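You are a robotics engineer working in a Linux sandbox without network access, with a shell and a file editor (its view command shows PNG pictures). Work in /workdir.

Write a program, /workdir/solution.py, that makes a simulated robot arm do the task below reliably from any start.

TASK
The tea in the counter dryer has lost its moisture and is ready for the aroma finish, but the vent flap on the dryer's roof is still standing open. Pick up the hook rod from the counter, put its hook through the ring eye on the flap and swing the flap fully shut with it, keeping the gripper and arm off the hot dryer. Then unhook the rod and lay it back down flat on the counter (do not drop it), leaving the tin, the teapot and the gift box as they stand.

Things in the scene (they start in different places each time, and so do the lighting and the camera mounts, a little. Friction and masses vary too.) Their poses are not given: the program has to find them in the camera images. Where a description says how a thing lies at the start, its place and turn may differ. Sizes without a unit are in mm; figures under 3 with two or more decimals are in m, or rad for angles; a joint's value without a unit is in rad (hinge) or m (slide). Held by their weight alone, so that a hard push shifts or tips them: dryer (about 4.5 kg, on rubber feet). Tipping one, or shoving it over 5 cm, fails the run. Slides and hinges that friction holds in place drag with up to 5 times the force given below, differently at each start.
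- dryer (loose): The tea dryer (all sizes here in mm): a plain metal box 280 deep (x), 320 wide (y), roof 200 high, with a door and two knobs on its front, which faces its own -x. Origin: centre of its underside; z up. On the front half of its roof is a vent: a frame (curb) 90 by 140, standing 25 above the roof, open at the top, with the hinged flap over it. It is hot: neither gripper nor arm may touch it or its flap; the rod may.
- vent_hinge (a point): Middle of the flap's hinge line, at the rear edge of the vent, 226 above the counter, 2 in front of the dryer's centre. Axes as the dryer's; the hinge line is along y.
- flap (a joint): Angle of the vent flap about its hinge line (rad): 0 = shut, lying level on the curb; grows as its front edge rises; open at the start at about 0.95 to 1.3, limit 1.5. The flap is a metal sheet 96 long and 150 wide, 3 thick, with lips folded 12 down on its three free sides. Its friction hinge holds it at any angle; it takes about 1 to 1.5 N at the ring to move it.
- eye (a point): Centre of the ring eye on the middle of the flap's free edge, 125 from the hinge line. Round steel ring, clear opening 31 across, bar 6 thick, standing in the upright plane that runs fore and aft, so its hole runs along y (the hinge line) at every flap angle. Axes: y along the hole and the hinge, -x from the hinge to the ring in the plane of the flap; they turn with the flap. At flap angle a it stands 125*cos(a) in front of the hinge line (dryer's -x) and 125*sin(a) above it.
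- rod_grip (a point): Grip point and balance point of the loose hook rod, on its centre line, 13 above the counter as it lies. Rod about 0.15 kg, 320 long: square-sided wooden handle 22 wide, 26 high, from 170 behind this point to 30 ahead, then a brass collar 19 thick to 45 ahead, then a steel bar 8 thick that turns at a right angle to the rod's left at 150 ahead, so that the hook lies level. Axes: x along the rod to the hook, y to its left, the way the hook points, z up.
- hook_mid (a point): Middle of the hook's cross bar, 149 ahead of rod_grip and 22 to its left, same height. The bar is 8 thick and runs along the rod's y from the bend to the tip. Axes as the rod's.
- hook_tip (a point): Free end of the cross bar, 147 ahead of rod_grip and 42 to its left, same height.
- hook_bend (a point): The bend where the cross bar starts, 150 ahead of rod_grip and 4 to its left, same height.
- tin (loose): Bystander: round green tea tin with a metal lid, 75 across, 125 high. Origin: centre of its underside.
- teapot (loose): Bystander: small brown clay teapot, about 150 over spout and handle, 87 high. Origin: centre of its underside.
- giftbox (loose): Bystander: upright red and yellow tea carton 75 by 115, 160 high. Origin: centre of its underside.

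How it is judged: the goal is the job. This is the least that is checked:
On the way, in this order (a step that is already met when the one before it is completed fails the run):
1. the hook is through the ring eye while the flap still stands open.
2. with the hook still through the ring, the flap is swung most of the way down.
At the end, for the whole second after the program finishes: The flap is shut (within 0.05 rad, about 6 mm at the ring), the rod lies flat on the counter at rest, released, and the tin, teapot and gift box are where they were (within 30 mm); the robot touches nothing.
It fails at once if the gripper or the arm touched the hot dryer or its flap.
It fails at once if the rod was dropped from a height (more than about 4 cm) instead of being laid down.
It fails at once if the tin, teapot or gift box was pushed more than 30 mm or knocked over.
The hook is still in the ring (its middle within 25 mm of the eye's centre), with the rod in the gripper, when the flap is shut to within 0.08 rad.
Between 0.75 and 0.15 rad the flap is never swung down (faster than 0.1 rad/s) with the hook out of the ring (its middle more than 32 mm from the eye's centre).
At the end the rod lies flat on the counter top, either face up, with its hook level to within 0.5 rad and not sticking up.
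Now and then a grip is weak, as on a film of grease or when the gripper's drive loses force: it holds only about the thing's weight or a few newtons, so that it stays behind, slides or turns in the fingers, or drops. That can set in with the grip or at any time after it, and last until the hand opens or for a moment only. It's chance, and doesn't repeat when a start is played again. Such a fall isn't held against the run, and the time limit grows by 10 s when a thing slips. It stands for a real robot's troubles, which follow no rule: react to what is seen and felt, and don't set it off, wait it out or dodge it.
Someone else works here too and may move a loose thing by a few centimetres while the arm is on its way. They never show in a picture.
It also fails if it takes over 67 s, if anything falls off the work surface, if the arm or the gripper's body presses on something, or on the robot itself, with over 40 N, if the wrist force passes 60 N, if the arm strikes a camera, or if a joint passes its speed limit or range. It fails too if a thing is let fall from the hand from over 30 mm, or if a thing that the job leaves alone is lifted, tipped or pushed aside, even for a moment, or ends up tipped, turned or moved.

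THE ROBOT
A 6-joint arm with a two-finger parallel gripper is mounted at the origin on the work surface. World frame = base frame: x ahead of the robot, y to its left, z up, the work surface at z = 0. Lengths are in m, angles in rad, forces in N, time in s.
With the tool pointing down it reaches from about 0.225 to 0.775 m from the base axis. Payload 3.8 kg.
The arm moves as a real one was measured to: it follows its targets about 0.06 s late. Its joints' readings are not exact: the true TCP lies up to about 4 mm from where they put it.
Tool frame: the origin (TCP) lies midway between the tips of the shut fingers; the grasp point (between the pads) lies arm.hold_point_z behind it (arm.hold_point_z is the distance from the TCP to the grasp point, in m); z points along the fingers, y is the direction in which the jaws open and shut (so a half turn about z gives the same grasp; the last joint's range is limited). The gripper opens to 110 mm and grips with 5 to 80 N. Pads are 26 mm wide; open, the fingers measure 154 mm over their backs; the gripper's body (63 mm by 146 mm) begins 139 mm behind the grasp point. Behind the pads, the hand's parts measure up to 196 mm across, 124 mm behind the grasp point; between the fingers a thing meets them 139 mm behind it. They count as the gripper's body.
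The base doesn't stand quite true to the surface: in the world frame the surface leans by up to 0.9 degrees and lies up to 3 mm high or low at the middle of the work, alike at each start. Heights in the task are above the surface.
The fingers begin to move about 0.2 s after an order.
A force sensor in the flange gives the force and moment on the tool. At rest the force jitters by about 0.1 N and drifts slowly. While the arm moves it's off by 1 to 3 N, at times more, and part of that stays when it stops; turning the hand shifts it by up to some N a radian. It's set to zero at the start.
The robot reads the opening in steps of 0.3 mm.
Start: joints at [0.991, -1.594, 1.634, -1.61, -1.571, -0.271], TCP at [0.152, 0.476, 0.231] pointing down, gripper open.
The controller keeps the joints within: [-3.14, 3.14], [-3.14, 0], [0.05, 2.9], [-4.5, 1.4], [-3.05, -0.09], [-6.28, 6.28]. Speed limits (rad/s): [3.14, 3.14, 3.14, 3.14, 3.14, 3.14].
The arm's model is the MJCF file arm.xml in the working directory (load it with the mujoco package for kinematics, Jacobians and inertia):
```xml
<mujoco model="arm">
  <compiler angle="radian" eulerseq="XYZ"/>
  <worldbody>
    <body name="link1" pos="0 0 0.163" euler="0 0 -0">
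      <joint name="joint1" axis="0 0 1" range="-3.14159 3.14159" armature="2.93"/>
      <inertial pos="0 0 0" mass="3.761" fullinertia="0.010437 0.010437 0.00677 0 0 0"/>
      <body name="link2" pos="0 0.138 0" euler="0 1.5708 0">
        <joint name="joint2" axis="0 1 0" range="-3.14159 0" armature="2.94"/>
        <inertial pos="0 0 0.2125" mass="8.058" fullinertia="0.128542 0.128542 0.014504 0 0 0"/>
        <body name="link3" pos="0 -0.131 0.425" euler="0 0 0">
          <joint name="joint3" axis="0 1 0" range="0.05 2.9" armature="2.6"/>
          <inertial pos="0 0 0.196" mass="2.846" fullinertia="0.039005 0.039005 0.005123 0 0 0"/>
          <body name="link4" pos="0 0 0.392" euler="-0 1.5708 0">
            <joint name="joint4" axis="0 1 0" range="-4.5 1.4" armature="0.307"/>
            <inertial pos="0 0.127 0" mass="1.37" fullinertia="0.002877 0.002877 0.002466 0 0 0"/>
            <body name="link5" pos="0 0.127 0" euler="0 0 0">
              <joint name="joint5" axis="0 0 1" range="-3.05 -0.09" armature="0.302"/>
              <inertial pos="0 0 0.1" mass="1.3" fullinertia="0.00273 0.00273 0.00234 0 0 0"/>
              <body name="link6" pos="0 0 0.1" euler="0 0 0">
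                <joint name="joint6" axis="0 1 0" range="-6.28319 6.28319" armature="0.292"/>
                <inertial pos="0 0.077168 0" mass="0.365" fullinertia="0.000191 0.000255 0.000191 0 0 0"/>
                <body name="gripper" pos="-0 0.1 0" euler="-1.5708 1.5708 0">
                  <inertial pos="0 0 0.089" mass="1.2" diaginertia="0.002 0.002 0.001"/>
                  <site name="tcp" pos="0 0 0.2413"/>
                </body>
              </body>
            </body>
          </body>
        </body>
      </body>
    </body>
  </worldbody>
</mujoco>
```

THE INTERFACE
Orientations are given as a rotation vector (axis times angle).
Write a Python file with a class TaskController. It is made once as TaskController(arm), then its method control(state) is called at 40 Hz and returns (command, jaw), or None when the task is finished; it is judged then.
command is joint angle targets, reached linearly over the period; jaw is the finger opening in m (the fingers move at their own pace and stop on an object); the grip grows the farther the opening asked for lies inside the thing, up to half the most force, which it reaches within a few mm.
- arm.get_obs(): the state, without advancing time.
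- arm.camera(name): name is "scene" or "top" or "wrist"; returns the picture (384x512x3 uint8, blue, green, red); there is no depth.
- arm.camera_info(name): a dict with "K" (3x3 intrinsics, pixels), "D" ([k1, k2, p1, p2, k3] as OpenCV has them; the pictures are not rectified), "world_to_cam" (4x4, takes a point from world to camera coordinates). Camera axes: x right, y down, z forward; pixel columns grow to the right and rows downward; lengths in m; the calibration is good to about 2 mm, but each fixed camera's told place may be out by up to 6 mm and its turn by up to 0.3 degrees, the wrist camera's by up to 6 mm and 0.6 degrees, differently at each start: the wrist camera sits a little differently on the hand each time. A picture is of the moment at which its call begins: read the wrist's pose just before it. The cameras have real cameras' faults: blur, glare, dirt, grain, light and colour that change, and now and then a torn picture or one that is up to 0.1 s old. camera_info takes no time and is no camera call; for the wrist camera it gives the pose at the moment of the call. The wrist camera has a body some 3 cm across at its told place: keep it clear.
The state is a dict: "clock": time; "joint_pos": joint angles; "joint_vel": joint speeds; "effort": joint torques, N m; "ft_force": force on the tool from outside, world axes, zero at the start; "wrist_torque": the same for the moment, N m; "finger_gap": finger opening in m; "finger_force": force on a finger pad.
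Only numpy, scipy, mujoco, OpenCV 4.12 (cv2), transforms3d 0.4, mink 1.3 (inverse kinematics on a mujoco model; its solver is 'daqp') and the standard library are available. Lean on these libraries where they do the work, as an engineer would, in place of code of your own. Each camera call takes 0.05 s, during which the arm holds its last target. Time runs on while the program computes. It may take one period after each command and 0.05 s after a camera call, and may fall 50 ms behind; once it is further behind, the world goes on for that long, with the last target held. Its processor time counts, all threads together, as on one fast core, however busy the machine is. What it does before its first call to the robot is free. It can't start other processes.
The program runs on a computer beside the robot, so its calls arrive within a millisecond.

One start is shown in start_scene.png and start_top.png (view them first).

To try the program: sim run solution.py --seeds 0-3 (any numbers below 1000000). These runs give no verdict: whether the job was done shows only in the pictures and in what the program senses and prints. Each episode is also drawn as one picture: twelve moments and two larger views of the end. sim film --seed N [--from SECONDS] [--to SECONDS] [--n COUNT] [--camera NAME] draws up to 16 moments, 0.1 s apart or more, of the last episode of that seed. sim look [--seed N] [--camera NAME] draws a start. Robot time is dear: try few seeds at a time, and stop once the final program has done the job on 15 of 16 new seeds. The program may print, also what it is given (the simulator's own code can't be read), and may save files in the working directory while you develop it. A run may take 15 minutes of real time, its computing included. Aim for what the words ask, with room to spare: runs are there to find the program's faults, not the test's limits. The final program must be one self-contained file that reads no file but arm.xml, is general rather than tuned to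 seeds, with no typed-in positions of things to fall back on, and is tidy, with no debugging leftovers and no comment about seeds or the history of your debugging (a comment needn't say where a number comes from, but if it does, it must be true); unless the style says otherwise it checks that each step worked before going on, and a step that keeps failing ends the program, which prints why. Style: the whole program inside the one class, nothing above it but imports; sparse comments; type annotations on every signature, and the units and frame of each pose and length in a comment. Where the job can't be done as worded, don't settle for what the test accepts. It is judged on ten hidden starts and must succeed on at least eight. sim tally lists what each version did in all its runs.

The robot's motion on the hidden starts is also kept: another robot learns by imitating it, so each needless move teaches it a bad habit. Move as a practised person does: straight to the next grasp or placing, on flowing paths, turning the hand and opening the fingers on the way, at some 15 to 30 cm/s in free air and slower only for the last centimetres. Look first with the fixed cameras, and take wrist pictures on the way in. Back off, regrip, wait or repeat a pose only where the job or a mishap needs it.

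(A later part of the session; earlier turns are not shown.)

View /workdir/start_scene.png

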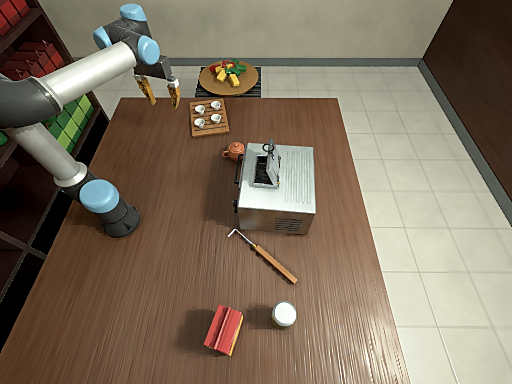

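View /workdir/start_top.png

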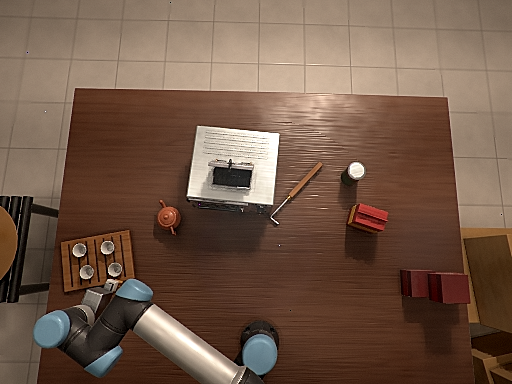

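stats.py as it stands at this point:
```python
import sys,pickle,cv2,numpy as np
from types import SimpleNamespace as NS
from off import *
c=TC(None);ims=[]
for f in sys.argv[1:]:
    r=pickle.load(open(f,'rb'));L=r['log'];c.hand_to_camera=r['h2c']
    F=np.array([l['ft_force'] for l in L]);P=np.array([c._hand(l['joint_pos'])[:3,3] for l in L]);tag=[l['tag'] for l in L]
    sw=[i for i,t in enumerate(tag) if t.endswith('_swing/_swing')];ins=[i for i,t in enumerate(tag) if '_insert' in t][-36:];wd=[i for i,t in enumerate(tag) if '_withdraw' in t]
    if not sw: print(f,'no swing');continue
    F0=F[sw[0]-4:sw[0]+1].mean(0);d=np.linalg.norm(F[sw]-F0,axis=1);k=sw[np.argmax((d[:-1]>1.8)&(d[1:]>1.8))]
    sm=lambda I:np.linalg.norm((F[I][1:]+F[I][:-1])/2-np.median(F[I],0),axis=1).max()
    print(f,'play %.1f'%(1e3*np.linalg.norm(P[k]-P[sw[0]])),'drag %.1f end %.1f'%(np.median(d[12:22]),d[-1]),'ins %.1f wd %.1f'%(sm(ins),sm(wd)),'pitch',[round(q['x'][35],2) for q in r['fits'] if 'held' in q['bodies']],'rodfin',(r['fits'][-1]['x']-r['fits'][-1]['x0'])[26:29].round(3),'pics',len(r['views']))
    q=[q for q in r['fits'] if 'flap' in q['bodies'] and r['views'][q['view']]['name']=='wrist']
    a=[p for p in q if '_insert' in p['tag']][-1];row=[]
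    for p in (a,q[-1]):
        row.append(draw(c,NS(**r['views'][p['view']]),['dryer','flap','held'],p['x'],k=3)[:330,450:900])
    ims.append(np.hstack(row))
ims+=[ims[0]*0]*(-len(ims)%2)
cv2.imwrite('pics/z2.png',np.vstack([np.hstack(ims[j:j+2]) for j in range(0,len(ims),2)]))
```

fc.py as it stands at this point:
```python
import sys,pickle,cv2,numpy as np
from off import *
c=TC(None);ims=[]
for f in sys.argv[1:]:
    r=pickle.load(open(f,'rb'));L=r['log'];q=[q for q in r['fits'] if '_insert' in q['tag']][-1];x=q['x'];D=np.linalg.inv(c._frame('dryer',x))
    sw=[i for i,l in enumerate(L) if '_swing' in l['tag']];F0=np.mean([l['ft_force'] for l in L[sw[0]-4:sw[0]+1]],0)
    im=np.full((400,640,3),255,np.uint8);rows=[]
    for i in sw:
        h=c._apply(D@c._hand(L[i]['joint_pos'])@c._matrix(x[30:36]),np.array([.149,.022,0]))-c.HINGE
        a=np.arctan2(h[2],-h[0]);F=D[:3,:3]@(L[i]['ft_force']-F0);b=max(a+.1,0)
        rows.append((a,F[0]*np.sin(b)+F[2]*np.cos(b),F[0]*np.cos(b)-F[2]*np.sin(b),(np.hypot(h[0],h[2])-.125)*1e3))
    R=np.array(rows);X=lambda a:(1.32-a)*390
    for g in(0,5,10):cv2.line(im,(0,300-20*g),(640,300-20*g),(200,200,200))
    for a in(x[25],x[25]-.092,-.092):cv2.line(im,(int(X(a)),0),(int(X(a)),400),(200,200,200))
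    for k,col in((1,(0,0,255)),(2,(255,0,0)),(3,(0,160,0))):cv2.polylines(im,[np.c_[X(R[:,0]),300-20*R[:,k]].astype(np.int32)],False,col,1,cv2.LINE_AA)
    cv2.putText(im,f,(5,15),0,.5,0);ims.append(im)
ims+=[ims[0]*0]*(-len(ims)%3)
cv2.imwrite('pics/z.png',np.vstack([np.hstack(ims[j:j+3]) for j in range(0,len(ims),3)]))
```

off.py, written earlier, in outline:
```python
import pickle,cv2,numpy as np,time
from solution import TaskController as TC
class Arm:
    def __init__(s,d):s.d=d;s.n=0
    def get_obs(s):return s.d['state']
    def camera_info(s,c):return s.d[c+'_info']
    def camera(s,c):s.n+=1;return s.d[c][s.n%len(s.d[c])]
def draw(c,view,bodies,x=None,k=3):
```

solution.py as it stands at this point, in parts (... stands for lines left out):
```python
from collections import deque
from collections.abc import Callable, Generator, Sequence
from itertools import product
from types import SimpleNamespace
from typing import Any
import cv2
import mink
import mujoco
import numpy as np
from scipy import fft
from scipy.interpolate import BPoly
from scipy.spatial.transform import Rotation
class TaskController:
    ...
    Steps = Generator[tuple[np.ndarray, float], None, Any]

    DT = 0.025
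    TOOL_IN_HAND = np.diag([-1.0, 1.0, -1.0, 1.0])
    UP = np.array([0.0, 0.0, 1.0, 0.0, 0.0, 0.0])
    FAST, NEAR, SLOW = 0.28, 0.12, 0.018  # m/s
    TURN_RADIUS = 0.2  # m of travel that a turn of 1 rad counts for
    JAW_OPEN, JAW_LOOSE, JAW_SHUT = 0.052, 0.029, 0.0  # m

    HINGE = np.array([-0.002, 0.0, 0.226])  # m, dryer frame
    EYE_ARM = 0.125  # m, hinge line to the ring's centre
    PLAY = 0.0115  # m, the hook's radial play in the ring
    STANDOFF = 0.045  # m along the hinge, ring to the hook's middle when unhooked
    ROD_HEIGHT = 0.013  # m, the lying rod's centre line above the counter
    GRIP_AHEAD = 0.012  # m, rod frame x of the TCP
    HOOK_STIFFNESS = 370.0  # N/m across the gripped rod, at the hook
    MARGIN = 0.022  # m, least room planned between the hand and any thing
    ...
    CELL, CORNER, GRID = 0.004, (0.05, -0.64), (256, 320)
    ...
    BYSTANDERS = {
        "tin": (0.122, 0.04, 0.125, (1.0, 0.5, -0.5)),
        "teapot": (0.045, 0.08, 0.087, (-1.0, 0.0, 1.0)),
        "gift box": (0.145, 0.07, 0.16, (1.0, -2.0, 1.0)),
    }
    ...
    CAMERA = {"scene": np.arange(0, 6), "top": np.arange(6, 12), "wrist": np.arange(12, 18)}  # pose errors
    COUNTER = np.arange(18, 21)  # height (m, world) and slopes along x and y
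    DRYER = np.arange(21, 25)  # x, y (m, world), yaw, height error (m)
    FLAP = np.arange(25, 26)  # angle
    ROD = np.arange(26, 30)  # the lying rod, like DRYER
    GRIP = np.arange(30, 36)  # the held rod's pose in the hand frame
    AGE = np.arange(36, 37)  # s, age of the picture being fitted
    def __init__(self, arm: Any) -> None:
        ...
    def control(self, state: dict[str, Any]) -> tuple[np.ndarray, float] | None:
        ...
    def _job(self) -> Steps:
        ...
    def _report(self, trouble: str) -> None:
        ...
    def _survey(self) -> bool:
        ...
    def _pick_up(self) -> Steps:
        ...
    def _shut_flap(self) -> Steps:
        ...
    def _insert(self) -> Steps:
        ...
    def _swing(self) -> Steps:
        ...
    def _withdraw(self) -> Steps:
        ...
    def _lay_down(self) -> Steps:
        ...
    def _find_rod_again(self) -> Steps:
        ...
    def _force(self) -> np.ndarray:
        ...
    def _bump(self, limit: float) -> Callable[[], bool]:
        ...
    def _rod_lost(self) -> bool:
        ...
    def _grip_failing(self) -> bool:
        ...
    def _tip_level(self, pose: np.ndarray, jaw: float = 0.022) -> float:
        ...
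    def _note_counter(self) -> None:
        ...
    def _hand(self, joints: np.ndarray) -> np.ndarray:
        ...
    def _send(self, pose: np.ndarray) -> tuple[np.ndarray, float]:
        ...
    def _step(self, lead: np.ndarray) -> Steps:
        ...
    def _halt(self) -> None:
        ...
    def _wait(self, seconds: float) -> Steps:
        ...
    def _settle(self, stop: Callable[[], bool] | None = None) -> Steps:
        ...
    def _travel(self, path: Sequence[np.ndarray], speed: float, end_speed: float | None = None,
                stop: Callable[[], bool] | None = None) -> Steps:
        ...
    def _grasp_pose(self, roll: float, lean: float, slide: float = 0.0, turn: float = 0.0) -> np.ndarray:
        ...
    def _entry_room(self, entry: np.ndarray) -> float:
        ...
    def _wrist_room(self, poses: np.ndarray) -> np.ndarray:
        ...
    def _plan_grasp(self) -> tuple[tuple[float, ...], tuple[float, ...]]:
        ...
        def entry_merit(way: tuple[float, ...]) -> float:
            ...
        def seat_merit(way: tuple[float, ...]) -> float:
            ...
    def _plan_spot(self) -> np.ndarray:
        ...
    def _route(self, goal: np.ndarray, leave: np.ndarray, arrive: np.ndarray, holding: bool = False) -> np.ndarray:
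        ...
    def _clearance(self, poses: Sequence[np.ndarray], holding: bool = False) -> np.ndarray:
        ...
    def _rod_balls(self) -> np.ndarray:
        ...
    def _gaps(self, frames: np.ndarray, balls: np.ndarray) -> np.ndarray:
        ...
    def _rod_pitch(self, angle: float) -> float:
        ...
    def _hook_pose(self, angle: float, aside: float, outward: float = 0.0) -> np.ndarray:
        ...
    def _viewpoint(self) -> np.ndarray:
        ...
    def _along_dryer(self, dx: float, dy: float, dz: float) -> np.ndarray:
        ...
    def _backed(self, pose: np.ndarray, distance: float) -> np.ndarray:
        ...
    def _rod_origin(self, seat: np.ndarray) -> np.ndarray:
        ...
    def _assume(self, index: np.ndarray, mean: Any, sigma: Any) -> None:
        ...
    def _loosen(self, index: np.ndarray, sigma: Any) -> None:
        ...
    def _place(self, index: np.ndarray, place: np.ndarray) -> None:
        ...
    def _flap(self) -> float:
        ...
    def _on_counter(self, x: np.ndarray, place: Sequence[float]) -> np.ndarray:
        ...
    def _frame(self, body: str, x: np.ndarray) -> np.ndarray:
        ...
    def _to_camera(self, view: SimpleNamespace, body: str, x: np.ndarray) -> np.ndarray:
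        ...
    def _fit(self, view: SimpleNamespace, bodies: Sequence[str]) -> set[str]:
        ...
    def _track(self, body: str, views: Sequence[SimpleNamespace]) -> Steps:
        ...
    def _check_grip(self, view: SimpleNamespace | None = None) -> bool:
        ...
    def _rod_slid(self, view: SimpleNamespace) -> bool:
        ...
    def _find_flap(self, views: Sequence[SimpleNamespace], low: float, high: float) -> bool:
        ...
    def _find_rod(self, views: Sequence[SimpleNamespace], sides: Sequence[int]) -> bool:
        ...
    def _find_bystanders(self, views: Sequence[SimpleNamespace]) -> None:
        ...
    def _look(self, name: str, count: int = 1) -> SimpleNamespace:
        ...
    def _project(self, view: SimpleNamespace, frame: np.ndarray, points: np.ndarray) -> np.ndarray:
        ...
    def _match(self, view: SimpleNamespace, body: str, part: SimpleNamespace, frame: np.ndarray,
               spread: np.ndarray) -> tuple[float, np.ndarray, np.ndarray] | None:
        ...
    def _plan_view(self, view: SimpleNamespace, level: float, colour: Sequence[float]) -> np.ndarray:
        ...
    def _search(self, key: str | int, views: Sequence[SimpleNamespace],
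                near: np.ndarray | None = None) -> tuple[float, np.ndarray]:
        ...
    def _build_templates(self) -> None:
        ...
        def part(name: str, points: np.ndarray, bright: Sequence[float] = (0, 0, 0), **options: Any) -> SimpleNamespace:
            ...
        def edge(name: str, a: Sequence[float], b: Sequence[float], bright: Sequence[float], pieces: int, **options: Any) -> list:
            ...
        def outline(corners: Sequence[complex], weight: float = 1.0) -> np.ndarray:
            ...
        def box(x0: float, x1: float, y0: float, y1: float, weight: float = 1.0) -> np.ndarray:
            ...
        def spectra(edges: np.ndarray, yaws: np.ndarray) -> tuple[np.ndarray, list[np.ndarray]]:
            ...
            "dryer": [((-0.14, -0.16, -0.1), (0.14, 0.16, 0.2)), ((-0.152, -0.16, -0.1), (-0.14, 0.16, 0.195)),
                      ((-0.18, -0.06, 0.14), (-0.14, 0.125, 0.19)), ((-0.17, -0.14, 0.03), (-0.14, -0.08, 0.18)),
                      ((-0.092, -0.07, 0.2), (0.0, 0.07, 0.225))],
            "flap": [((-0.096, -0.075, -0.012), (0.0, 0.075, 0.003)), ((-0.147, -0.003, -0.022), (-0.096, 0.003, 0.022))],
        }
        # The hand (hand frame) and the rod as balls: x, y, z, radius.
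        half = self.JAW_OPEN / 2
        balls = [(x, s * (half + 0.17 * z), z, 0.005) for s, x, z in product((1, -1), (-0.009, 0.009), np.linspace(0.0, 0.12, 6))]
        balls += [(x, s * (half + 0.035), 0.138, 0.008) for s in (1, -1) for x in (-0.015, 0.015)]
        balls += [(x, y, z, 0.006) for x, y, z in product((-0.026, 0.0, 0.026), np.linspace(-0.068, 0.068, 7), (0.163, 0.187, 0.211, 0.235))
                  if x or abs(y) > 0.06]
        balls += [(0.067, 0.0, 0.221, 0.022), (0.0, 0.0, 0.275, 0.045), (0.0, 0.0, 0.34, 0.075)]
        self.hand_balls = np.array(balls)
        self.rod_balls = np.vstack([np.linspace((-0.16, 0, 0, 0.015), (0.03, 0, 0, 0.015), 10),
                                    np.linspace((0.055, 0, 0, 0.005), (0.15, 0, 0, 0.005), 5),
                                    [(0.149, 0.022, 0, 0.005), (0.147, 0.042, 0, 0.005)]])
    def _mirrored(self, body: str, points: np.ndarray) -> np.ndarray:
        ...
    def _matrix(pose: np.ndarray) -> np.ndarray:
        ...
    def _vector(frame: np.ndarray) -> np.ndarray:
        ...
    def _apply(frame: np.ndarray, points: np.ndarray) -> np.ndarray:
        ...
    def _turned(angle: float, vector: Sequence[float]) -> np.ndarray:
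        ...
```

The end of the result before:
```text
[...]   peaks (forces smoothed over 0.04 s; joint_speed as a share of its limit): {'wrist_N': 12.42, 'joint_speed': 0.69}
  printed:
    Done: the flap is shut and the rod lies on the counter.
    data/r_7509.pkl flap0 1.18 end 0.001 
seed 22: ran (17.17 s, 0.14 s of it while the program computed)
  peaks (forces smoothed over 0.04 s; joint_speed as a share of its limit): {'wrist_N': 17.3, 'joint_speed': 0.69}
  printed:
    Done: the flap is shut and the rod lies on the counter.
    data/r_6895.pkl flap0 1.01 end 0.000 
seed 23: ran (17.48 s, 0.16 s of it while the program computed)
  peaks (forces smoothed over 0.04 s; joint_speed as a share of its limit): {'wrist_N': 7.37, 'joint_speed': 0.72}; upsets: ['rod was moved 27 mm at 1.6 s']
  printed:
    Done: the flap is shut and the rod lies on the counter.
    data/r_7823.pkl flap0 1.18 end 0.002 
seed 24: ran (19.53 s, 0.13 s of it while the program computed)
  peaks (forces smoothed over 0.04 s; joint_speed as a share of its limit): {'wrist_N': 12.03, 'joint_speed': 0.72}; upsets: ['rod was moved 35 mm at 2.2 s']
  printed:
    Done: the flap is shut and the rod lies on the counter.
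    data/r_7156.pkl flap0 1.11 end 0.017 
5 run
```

```bash
cd /workdir; F=$(ls -t data/r_*.pkl | head -8); python stats.py $F | sed 's/np.float64//g'; python paths.py $F; cp pics/z.png pics/z3.png; python fc.py $F; cp pics/z.png pics/z4.png; python show.py data/r_7263.pkl v | cut -c1-200 | grep -v search | head -16
```

View /workdir/pics/z2.png

View /workdir/pics/z4.png

View /workdir/pics/z3.png

```text
data/r_7156.pkl play 1.1 drag 3.5 end 5.1 ins 1.0 wd 1.4 pitch [(0.42), (0.41), (0.39)] rodfin [ 0.     0.001 -0.078] pics 16
data/r_7509.pkl play 10.0 drag 5.5 end 11.6 ins 1.0 wd 1.2 pitch [(0.42), (0.4), (0.36)] rodfin [-0.001  0.     0.005] pics 15
data/r_7602.pkl play 8.0 drag 6.1 end 12.5 ins 0.7 wd 0.9 pitch [(0.51), (0.51), (0.49)] rodfin [0.001 0.001 0.003] pics 16
data/r_6895.pkl play 2.2 drag 4.8 end 6.6 ins 1.0 wd 1.0 pitch [(0.49), (0.48), (0.43)] rodfin [0.001 0.001 0.001] pics 15
data/r_7823.pkl play 10.1 drag 5.3 end 9.1 ins 0.9 wd 1.2 pitch [(0.48), (0.48), (0.45)] rodfin [ 0.001  0.001 -0.002] pics 16
data/r_7263.pkl play 12.6 drag 5.0 end 7.1 ins 0.8 wd 1.9 pitch [(0.4), (0.39), (0.36)] rodfin [-0.001 -0.001  0.007] pics 20
data/r_7144.pkl play 12.6 drag 2.3 end 4.6 ins 0.8 wd 1.1 pitch [(0.4), (0.4), (0.37)] rodfin [-0.001 -0.    -0.057] pics 15
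data/r_7417.pkl play 6.0 drag 3.8 end 3.9 ins 0.8 wd 1.0 pitch [(0.48), (0.47), (0.42)] rodfin [ 0.     0.    -0.003] pics 15
data/r_7156.pkl self 0.062 wrist 3.0 rod-arm 0.132 15.1 dryer 0.018 4.8 vmax j6 2.27 at 15.0 q3max 2.58 drag 3.2
data/r_7509.pkl self 0.054 hand 3.1 rod-arm 0.188 15.5 dryer 0.029 4.8 vmax j6 2.16 at 9.0 q3max 2.55 drag 5.2
data/r_7602.pkl self 0.074 hand 3.1 rod-arm 0.147 13.7 dryer 0.069 12.3 vmax j6 2.36 at 13.7 q3max 2.53 drag 6.4
data/r_6895.pkl self 0.053 wrist 4.1 rod-arm 0.153 12.6 dryer 0.063 11.3 vmax j6 2.17 at 12.6 q3max 2.61 drag 4.3
data/r_7823.pkl self 0.098 wrist 13.1 rod-arm 0.159 13.2 dryer 0.068 11.8 vmax j6 2.27 at 13.1 q3max 2.47 drag 4.9
data/r_7263.pkl self 0.078 wrist 20.3 rod-arm 0.114 18.3 dryer 0.024 9.7 vmax j6 2.27 at 18.2 q3max 2.53 drag 4.0
data/r_7144.pkl self 0.082 wrist 15.8 rod-arm 0.199 14.0 dryer 0.019 7.3 vmax j1 0.99 at 1.5 q3max 2.52 drag 2.0
data/r_7417.pkl self 0.097 wrist 12.8 rod-arm 0.142 12.9 dryer 0.046 4.2 vmax j6 2.28 at 12.9 q3max 2.47 drag 3.3
(14.3583, 'insert', '')
(16.8833, 'swing', '')
0.00  scene ['dryer'] ['roof', 'vent'] dD [ 0.843 -3.288  0.259  0.171] a 0.000 dR [0. 0. 0.] G [0. 0. 0. 0. 0. 0.]
0.00  top ['dryer'] ['roof', 'vent'] dD [ 3.52   1.964 -2.814 -0.074] a 0.000 dR [0. 0. 0.] G [0. 0. 0. 0. 0. 0.]
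0.00  scene ['dryer', 'flap'] ['ring', 'roof', 'vent'] dD [-0.199 -0.232  1.686  0.04 ] a 1.223 dR [0. 0. 0.] G [0. 0. 0. 0. 0. 0.]
0.00  top ['dryer', 'flap'] ['ring', 'roof', 'vent'] dD [ 0.224  0.144 -0.861 -0.047] a 1.222 dR [0. 0. 0.] G [0. 0. 0. 0. 0. 0.]
0.00  scene ['rod'] ['collar', 'end', 'handle', 'hook', 'shaft'] dD [-0.31   0.453 -0.119  0.061] a 1.223 dR [  1.704  -1.58  -15.754] G [0. 0. 0. 0. 0. 0.]
0.00  top ['rod'] ['collar', 'end', 'handle', 'hook', 'shaft'] dD [ 0.267  0.127 -0.67   0.105] a 1.223 dR [-2.338  1.049 -2.592] G [0. 0. 0. 0. 0. 0.]
2.11 _pick_up/_track/_step scene ['dryer', 'flap'] ['ring', 'roof', 'vent'] dD [-0.399 -0.209  3.828  0.061] a 1.224 dR [ 0.113 -0.448  0.255] G [0. 0. 0. 0. 0. 0.]
2.18 _pick_up/_track/_step wrist ['rod'] ['collar', 'handle', 'hook', 'shaft'] dD [ 0.047 -0.034 -0.053  0.003] a 1.224 dR [  0.235  -2.683 -12.096] G [0. 0. 0. 0. 0. 0.]
2.63 _pick_up/_track/_step wrist ['rod'] ['collar', 'handle', 'hook', 'shaft'] dD [-0.06   0.063  0.068 -0.006] a 1.224 dR [ 0.863 -0.122 -0.84 ] G [0. 0. 0. 0. 0. 0.]
2.93 _pick_up/_track/_step wrist ['rod'] ['collar', 'handle', 'hook', 'shaft'] dD [-0.068  0.077  0.074 -0.003] a 1.223 dR [-0.043 -0.61  -1.9  ] G [0. 0. 0. 0. 0. 0.]
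7.51 _find_rod_again/_track/_st wrist ['rod'] ['collar', 'handle', 'hook', 'shaft'] dD [-0.088  0.095  0.069  0.018] a 1.226 dR [ 5.534 -2.738 -4.639] G [ -8.267   0.     11.311   0.      0.    407.62
7.58 _pick_up/_track/_step scene ['dryer', 'flap'] ['ring', 'roof', 'vent'] dD [-0.115 -0.191  1.882  0.068] a 1.226 dR [ 0.006 -0.01   0.018] G [ -8.267   0.     11.311   0.      0.    407.621]
7.66 _pick_up/_track/_step wrist ['rod'] ['collar', 'handle', 'hook', 'shaft'] dD [-0.054  0.051  0.045  0.009] a 1.226 dR [ 0.295 -0.556  2.114] G [ -8.267   0.     11.311   0.      0.    407.621]
8.03 _pick_up/_track/_step wrist ['rod'] ['collar', 'handle', 'hook', 'shaft'] dD [-0.063  0.068  0.051  0.011] a 1.226 dR [ 0.881 -1.358 -4.069] G [ -8.267   0.     11.311   0.      0.    407.621]
```

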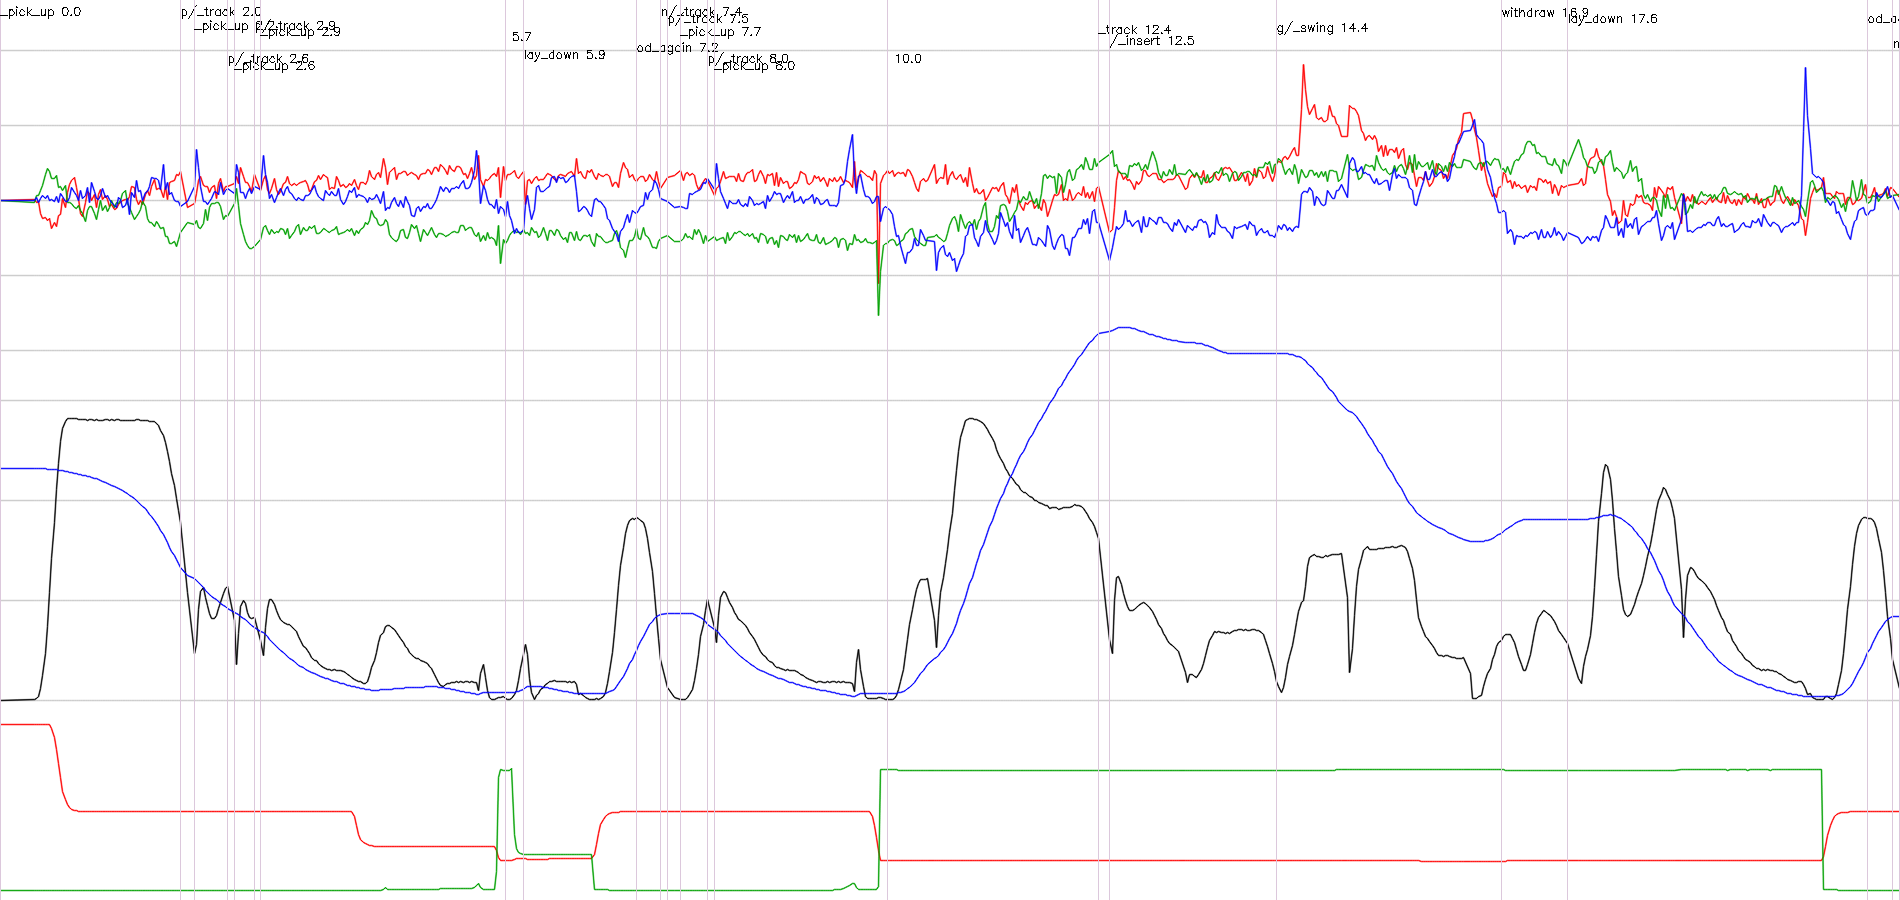

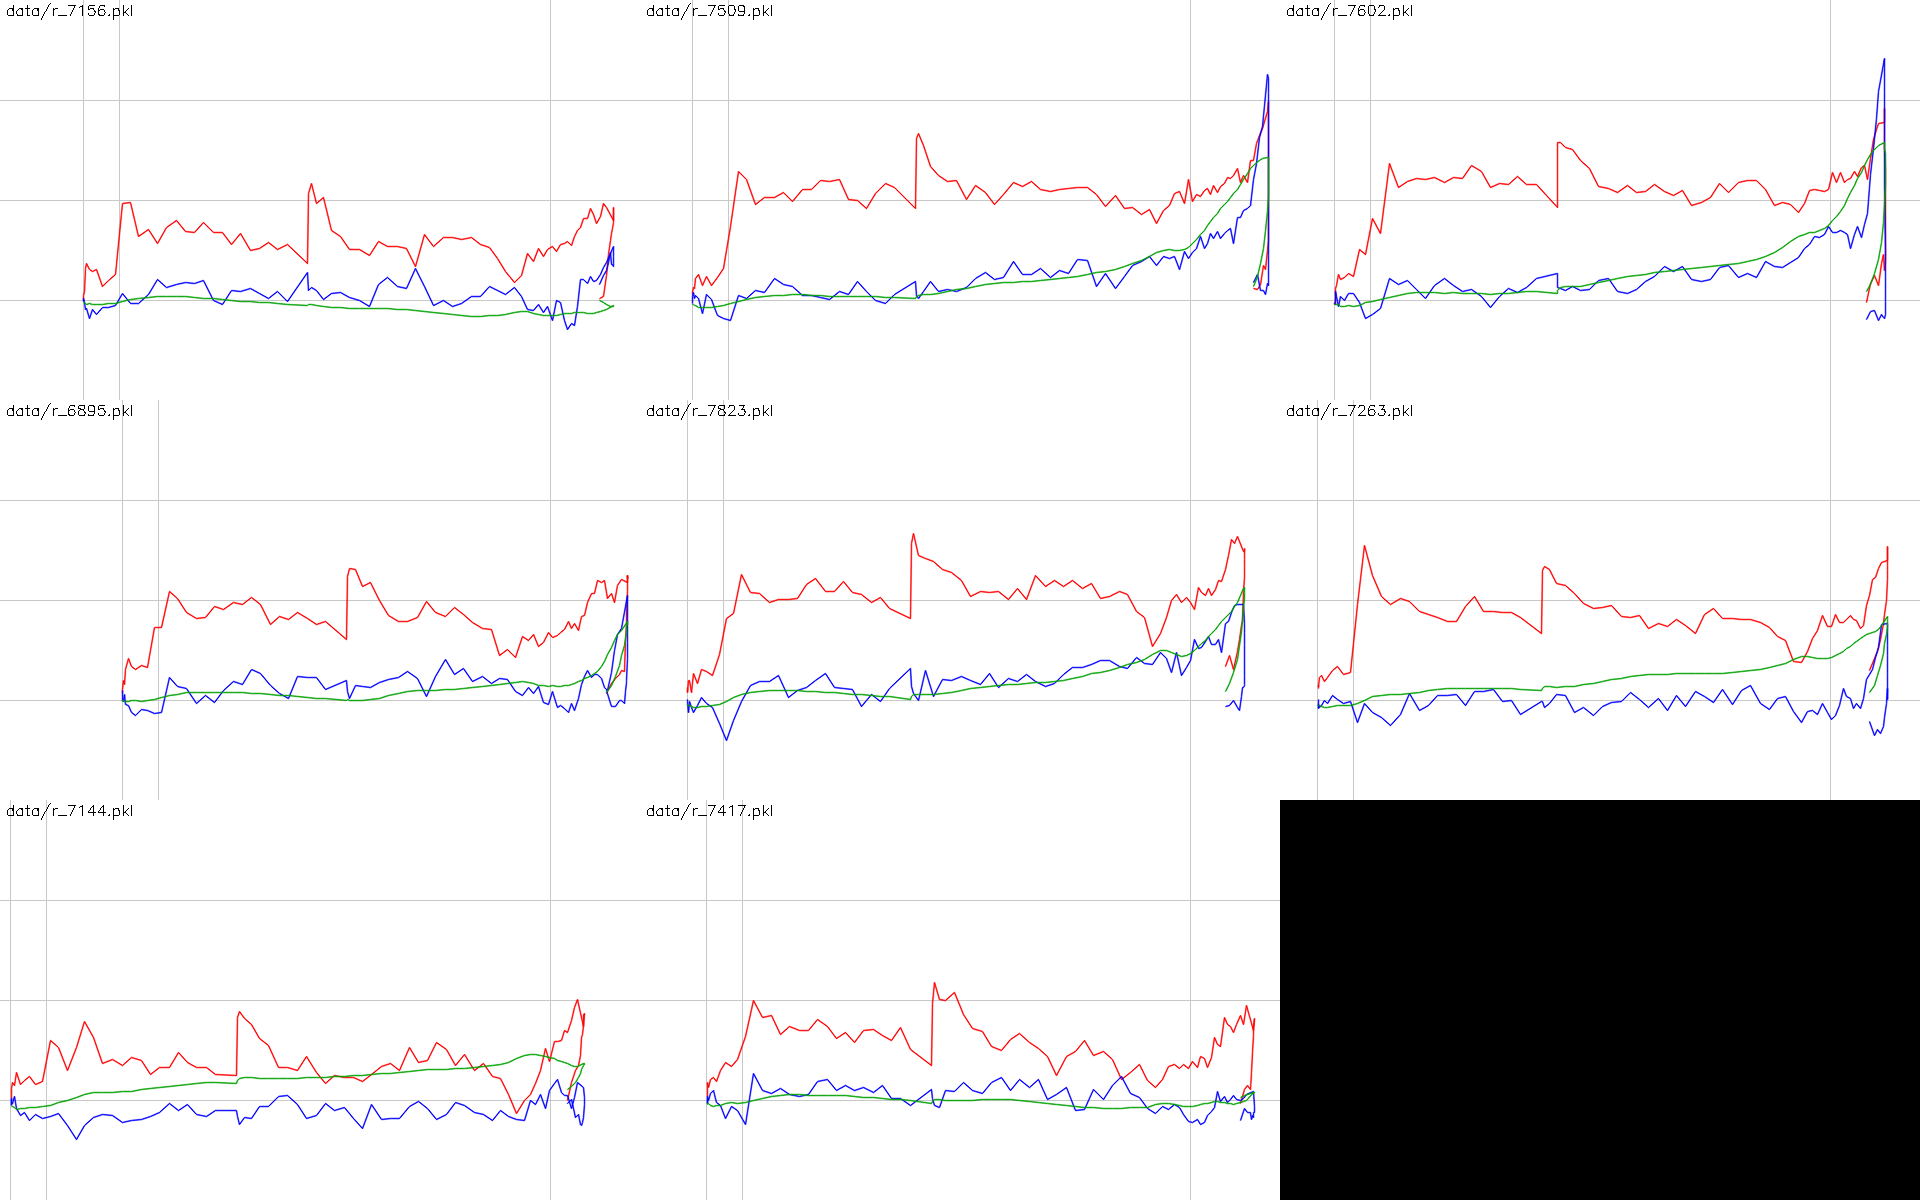

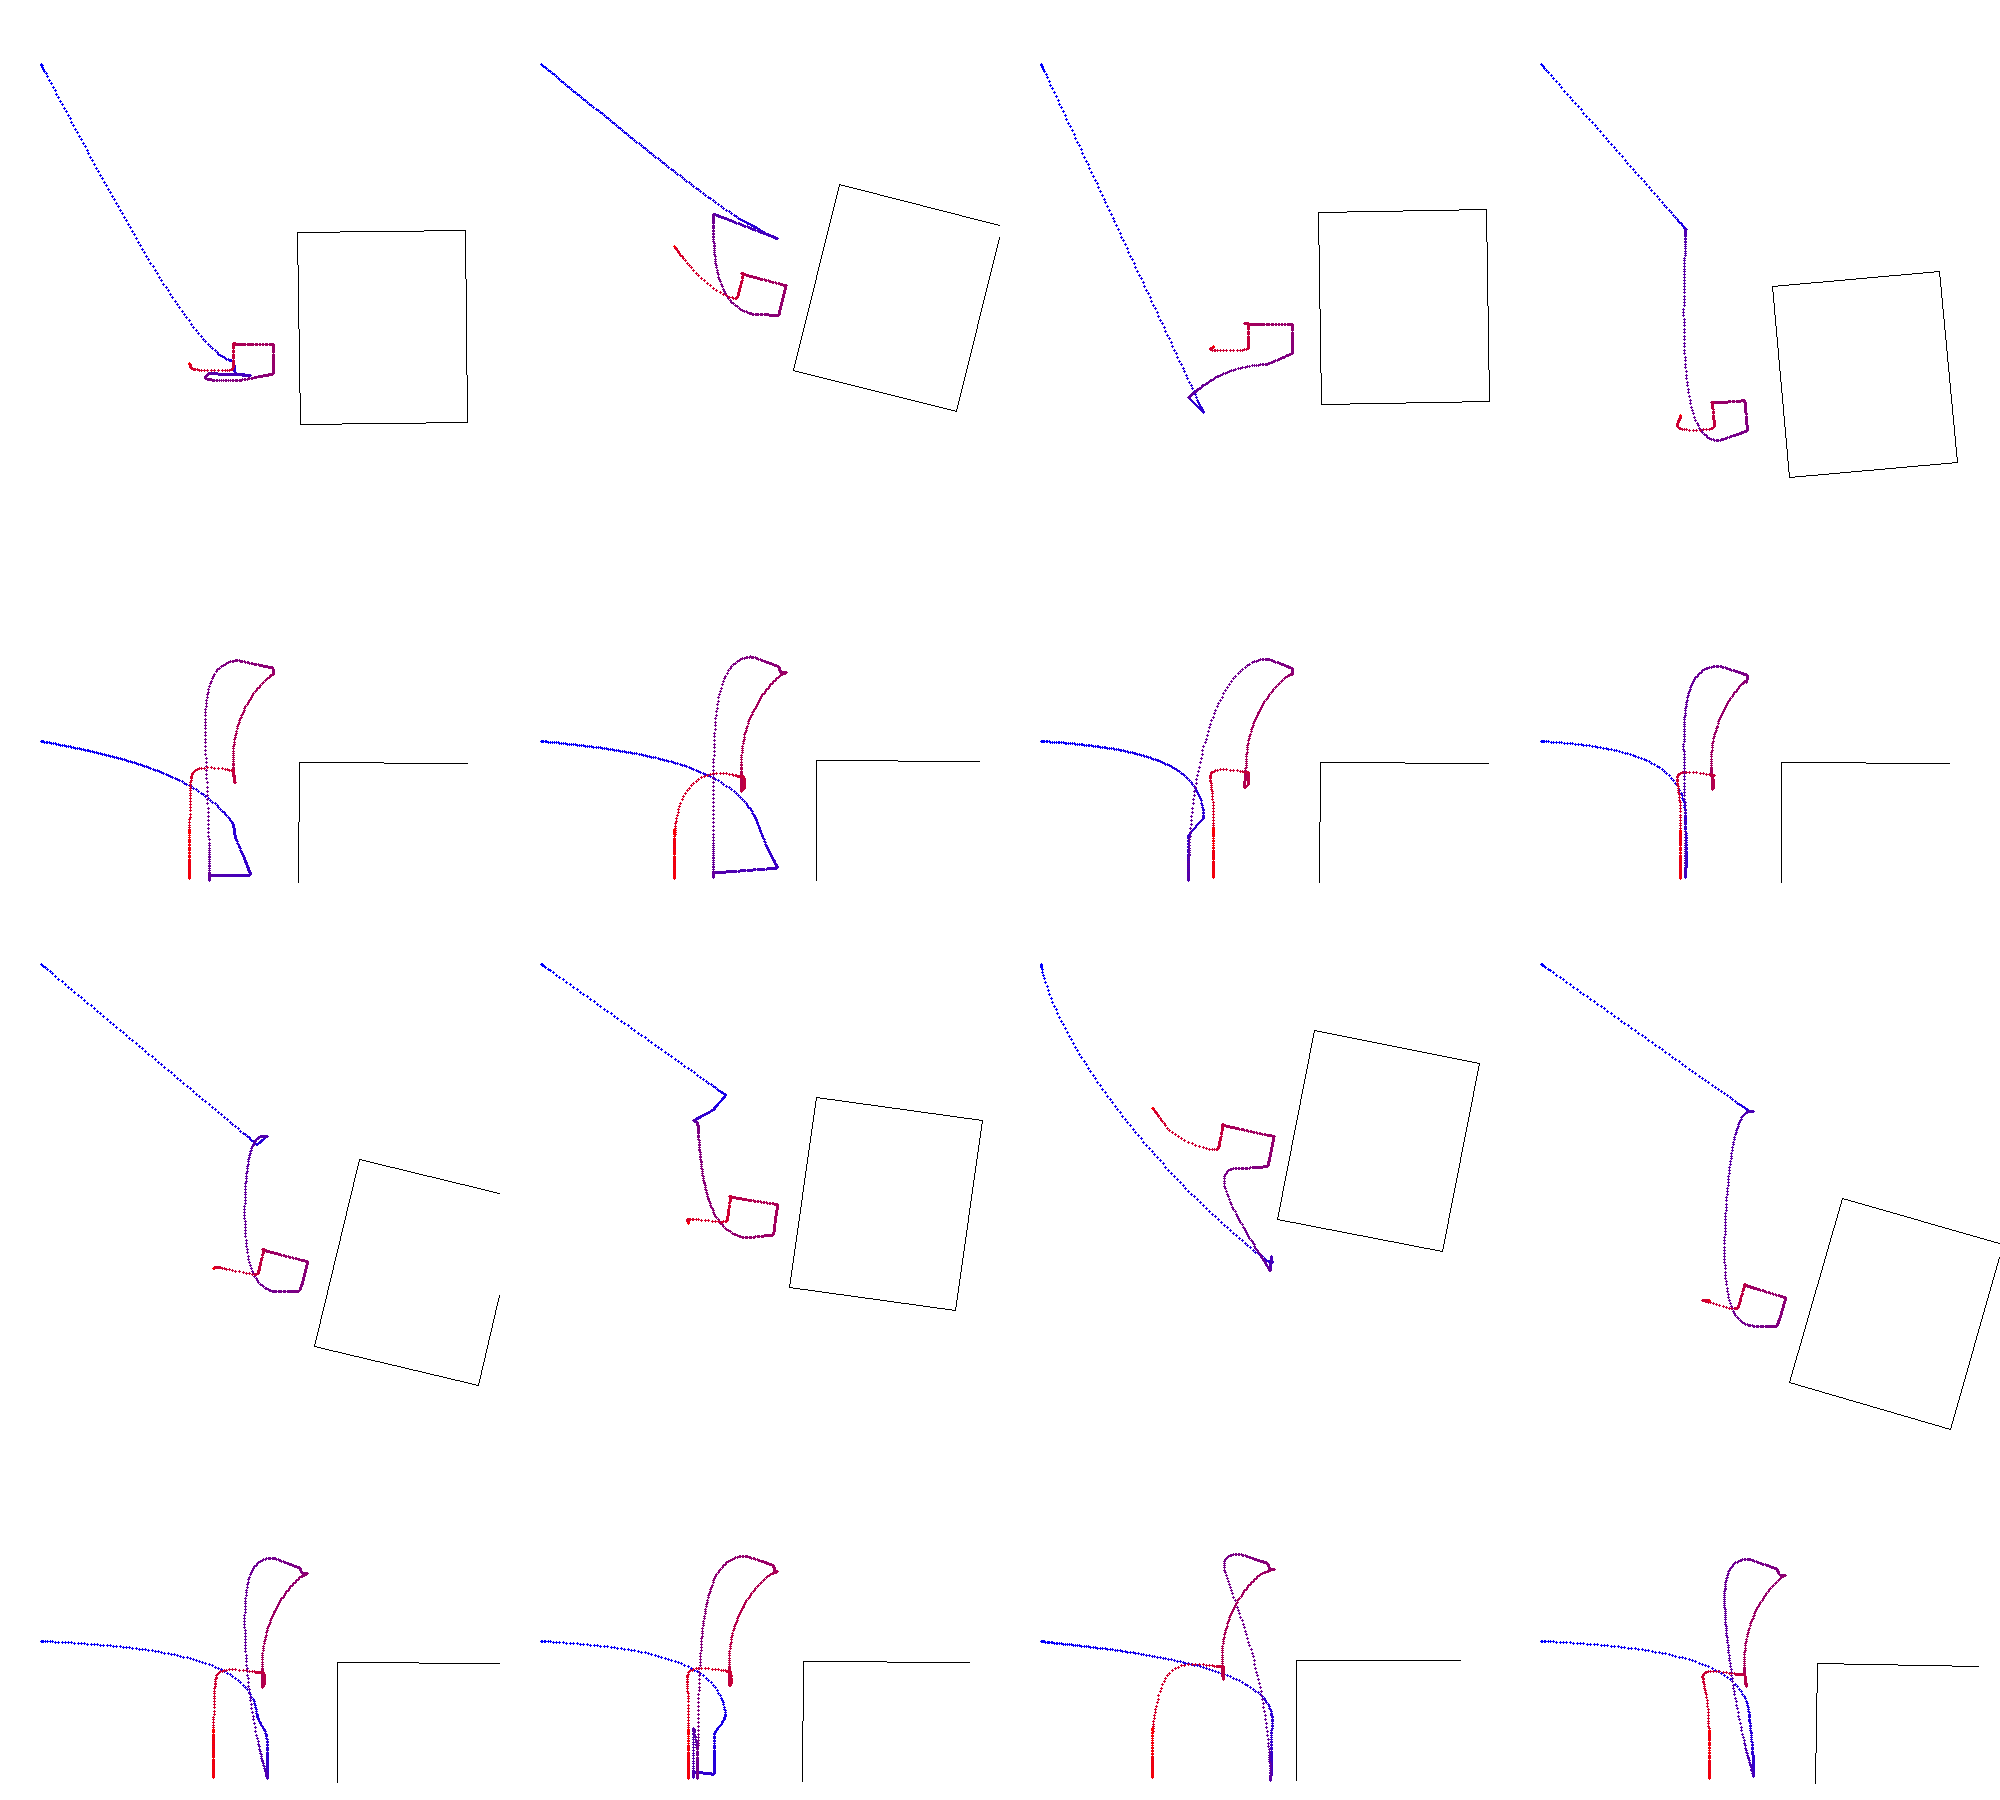

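```bash
cd /workdir; cat > t3.py <<'E'
import pickle,numpy as np,cv2
from types import SimpleNamespace as NS
from off import *
c=TC(None);r=pickle.load(open('data/r_7891.pkl','rb'));c.hand_to_camera=r['h2c']
q=[q for q in r['fits'] if r['views'][q['view']]['name']=='wrist'][0];v=NS(**r['views'][q['view']]);x=r['fits'][-1]['x']
T=c._matrix(x[12:18])@r['h2c'];im=cv2.resize(v.image,None,fx=4,fy=4,interpolation=cv2.INTER_CUBIC)
for s in(1,-1):
  for z in(0,.02,.04,.06,.08,.1,.12,.14):
    for t in(0,.01,.02,.03,.04):
        u=(c._project(v,T,np.array([[.013,s*(.026+t),z]]))[0]+.5)*4;cv2.circle(im,tuple(u.astype(int).tolist()),3,(255,0,0) if t else (0,0,255),-1)
    cv2.putText(im,'%d'%(z*1e3),tuple((u+[4,-4]).astype(int).tolist()),0,.6,(0,255,255),2)
cv2.imwrite('pics/z.png',im[700:])
E
python t3.py
```

View /workdir/pics/z.png

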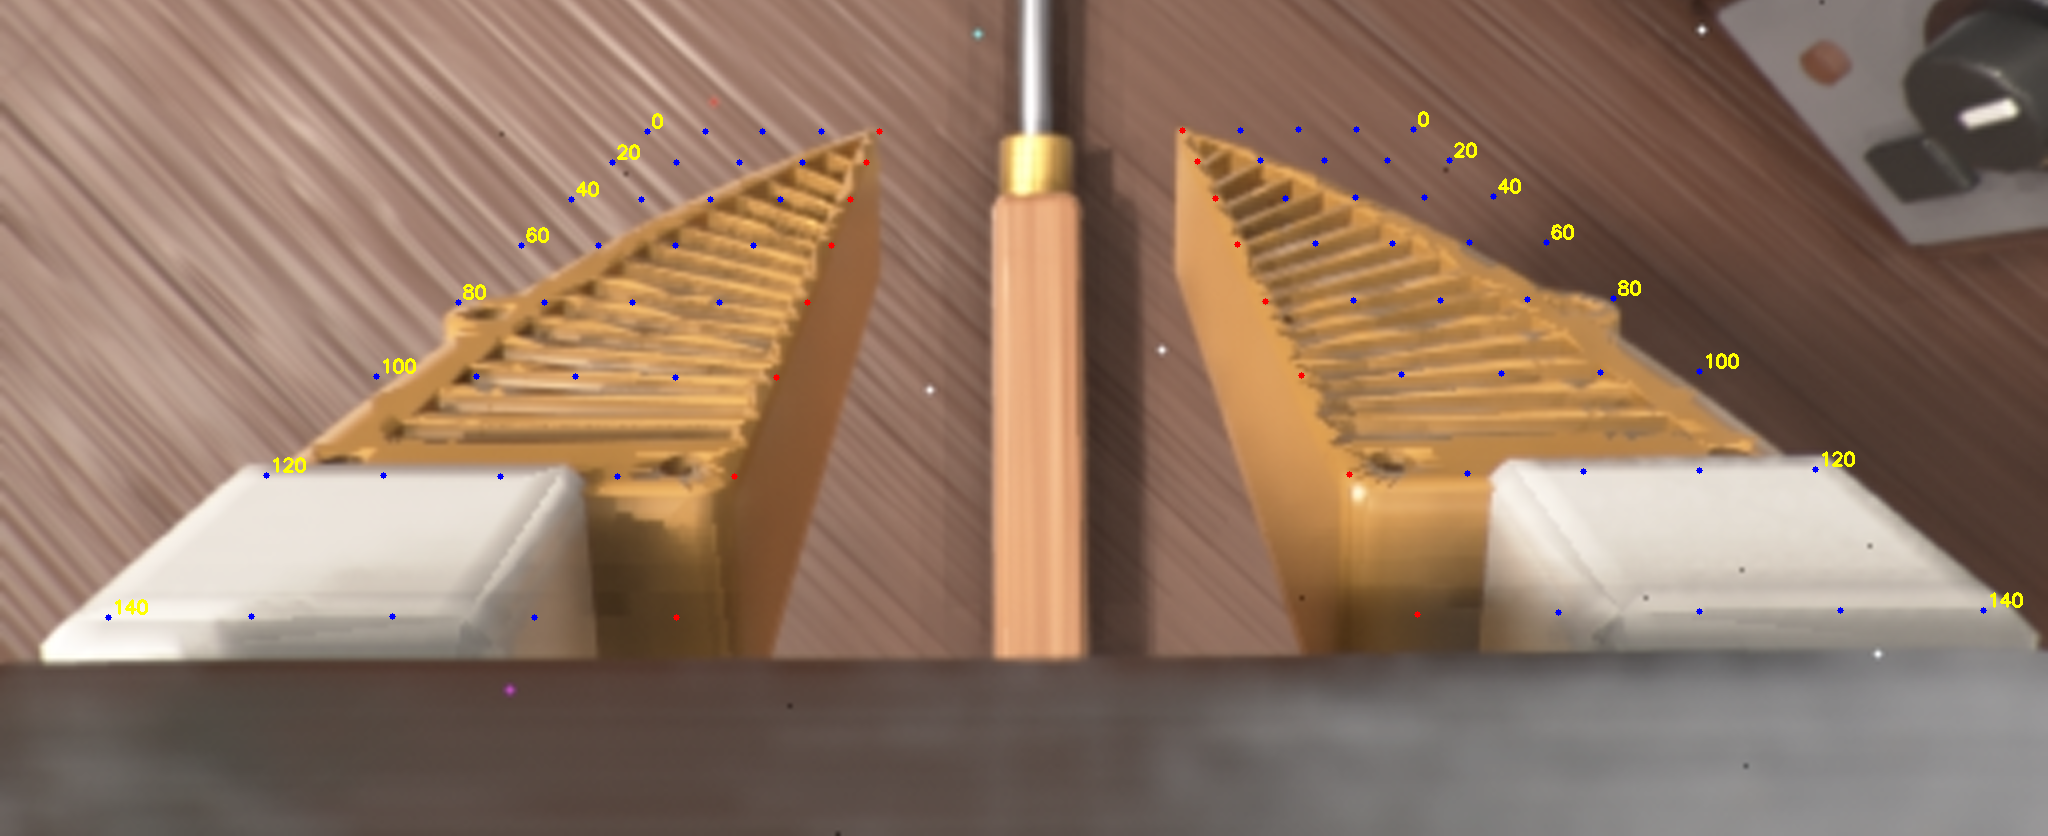

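```bash
cd /workdir; python - <<'E'
s=open('solution.py').read()
def block(a,b,new):
    global s
    i=s.index(a);j=s.index(b,i);s=s[:i]+new+s[j:]
block("        balls = [(x, s * (half + 0.17","        balls += [(x, y, z, 0.006)",'''        backs = zip(np.linspace(0.0, 0.14, 8), (0.004, 0.013, 0.022, 0.029, 0.04, 0.04, 0.043, 0.043))
        balls = [(x, s * (half + back - 0.005), z, 0.005) for (z, back), s, x in product(backs, (1, -1), (-0.01, 0.01))]
''')
open('solution.py','w').write(s)
E
python paths.py $(ls data/r_*.pkl) | awk '{print $1,$10,$11}' | sort -k2 | head -12
sed -i 's/JAW_SHUT = 0.052, 0.029/JAW_SHUT = 0.044, 0.029/' solution.py; OMP_NUM_THREADS=1 python off.py | cut -d' ' -f1,2,14- | grep -v 'slide 0.000'
python - <<'E'
import pickle,numpy as np
np.set_printoptions(precision=1,suppress=True)
L=pickle.load(open('/workdir/data/r_7256.pkl','rb'))['log']
for l in L:
    if 2.5<l['clock']<6.3 and round(l['clock']*40)%5==0:print(round(l['clock'],2),l['cmd'][2].round(3),l['ft_force'],round(l['finger_force'],1))
E
```

```text
data/r_7144.pkl 0.013 4.8
data/r_7256.pkl 0.016 3.5
data/r_7156.pkl 0.017 4.8
data/r_6924.pkl 0.018 3.8
data/r_7830.pkl 0.018 4.3
data/r_7882.pkl 0.019 3.5
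data/r_7421.pkl 0.023 4.3
data/r_7509.pkl 0.023 4.7
data/r_7173.pkl 0.024 4.1
data/r_7263.pkl 0.024 9.7
data/r_7738.pkl 0.025 4.3
data/r_7740.pkl 0.025 4.3
0 True [0.992] [ 0.5    0.177 -2.158  0.   ] [ 0.001 -0.008  0.015] tilt [ 0.4  -0.42] slide 0.070 [0.03  0.028] t 0.13 0.017
1 True [ 0.474  0.12   1.864 -0.   ] [-0.002 -0.008  0.011] tilt [-0.2  -0.21] slide 0.040 [0.025 0.032] t 0.13 0.016
4 True  0.087  1.456 -0.   ] [-0.002 -0.006  0.006] tilt [-0.2  -0.42] slide 0.040 [0.024 0.035] t 0.13 0.016
6 True  0.112 -2.278  0.   ] [-0.002 -0.008  0.007] tilt [ 0.   -0.42] slide 0.010 [0.019 0.026] t 0.13 0.017
9 True 0.   ] [ 0.002 -0.005  0.01 ] tilt [-0.3  -0.42] slide 0.025 [0.028 0.03 ] t 0.13 0.016
12 True 0.526 -0.011 -0.08  -0.   ] [-0.002 -0.003  0.012] tilt [ 0.3  -0.42] slide 0.025 [0.027 0.027] t 0.13 0.016
13 True [ 0.465  0.248  2.077 -0.   ] [ 0.001 -0.005  0.011] tilt [-0. -0.] slide 0.055 [0.036 0.029] t 0.13 0.016
14 True 0.58  -0.029  1.637  0.   ] [-0.002 -0.014  0.009] tilt [-0.5  -0.42] slide 0.070 [0.023 0.027] t 0.13 0.016
2.62 0.184 [-2.2 -5.9  2.4] 0.0
2.74 0.174 [-2.3 -5.7  1. ] 0.0
2.87 0.16 [-3.8 -6.   2. ] 0.0
2.99 0.142 [-3.4 -6.2  2.1] 0.0
3.12 0.124 [-2.6 -6.   1.9] 0.0
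3.37 0.107 [-4.  -5.2  2.6] 0.0
3.49 0.095 [-3.7 -5.5  1.6] 0.0
3.62 0.081 [-4.1 -5.7  2.1] 0.0
3.74 0.066 [-3.9 -5.8  1.3] 0.0
3.87 0.058 [-4.  -5.5  3.2] 0.0
3.99 0.047 [-4.4 -5.3  1.4] 0.0
4.12 0.037 [-4.1 -5.4  1.7] 0.0
4.24 0.029 [-3.5 -5.3  1.4] 0.0
4.37 0.024 [-3.7 -5.2  1.1] 0.0
4.49 0.019 [-3.6 -5.9  1. ] 0.0
4.62 0.016 [-4.2 -5.8  2. ] 0.0
4.74 0.012 [-4.2 -5.4  2. ] 0.0
4.87 0.009 [-4.1 -5.2  1.7] 0.0
4.99 0.008 [-4.1 -5.6  1.5] 0.0
5.12 0.007 [-3.3 -6.1  1.4] 0.6
5.24 0.008 [-3.9 -6.4  1.1] 0.1
5.37 0.008 [-3.5 -5.9  1.4] 0.1
5.49 0.009 [-3.4 -6.1  1.7] 0.1
5.62 0.008 [-3.1 -5.4  2.1] 0.2
5.74 0.006 [-3.6 -5.8  2.4] 0.2
5.87 0.003 [-3.4 -5.8  2.4] 0.4
5.99 0.005 [-3.6 -4.9  3.1] 1.8
6.12 0.005 [-4.2 -5.3  1.5] 0.1
6.24 0.005 [-3.5 -4.8  2.8] 39.8
```

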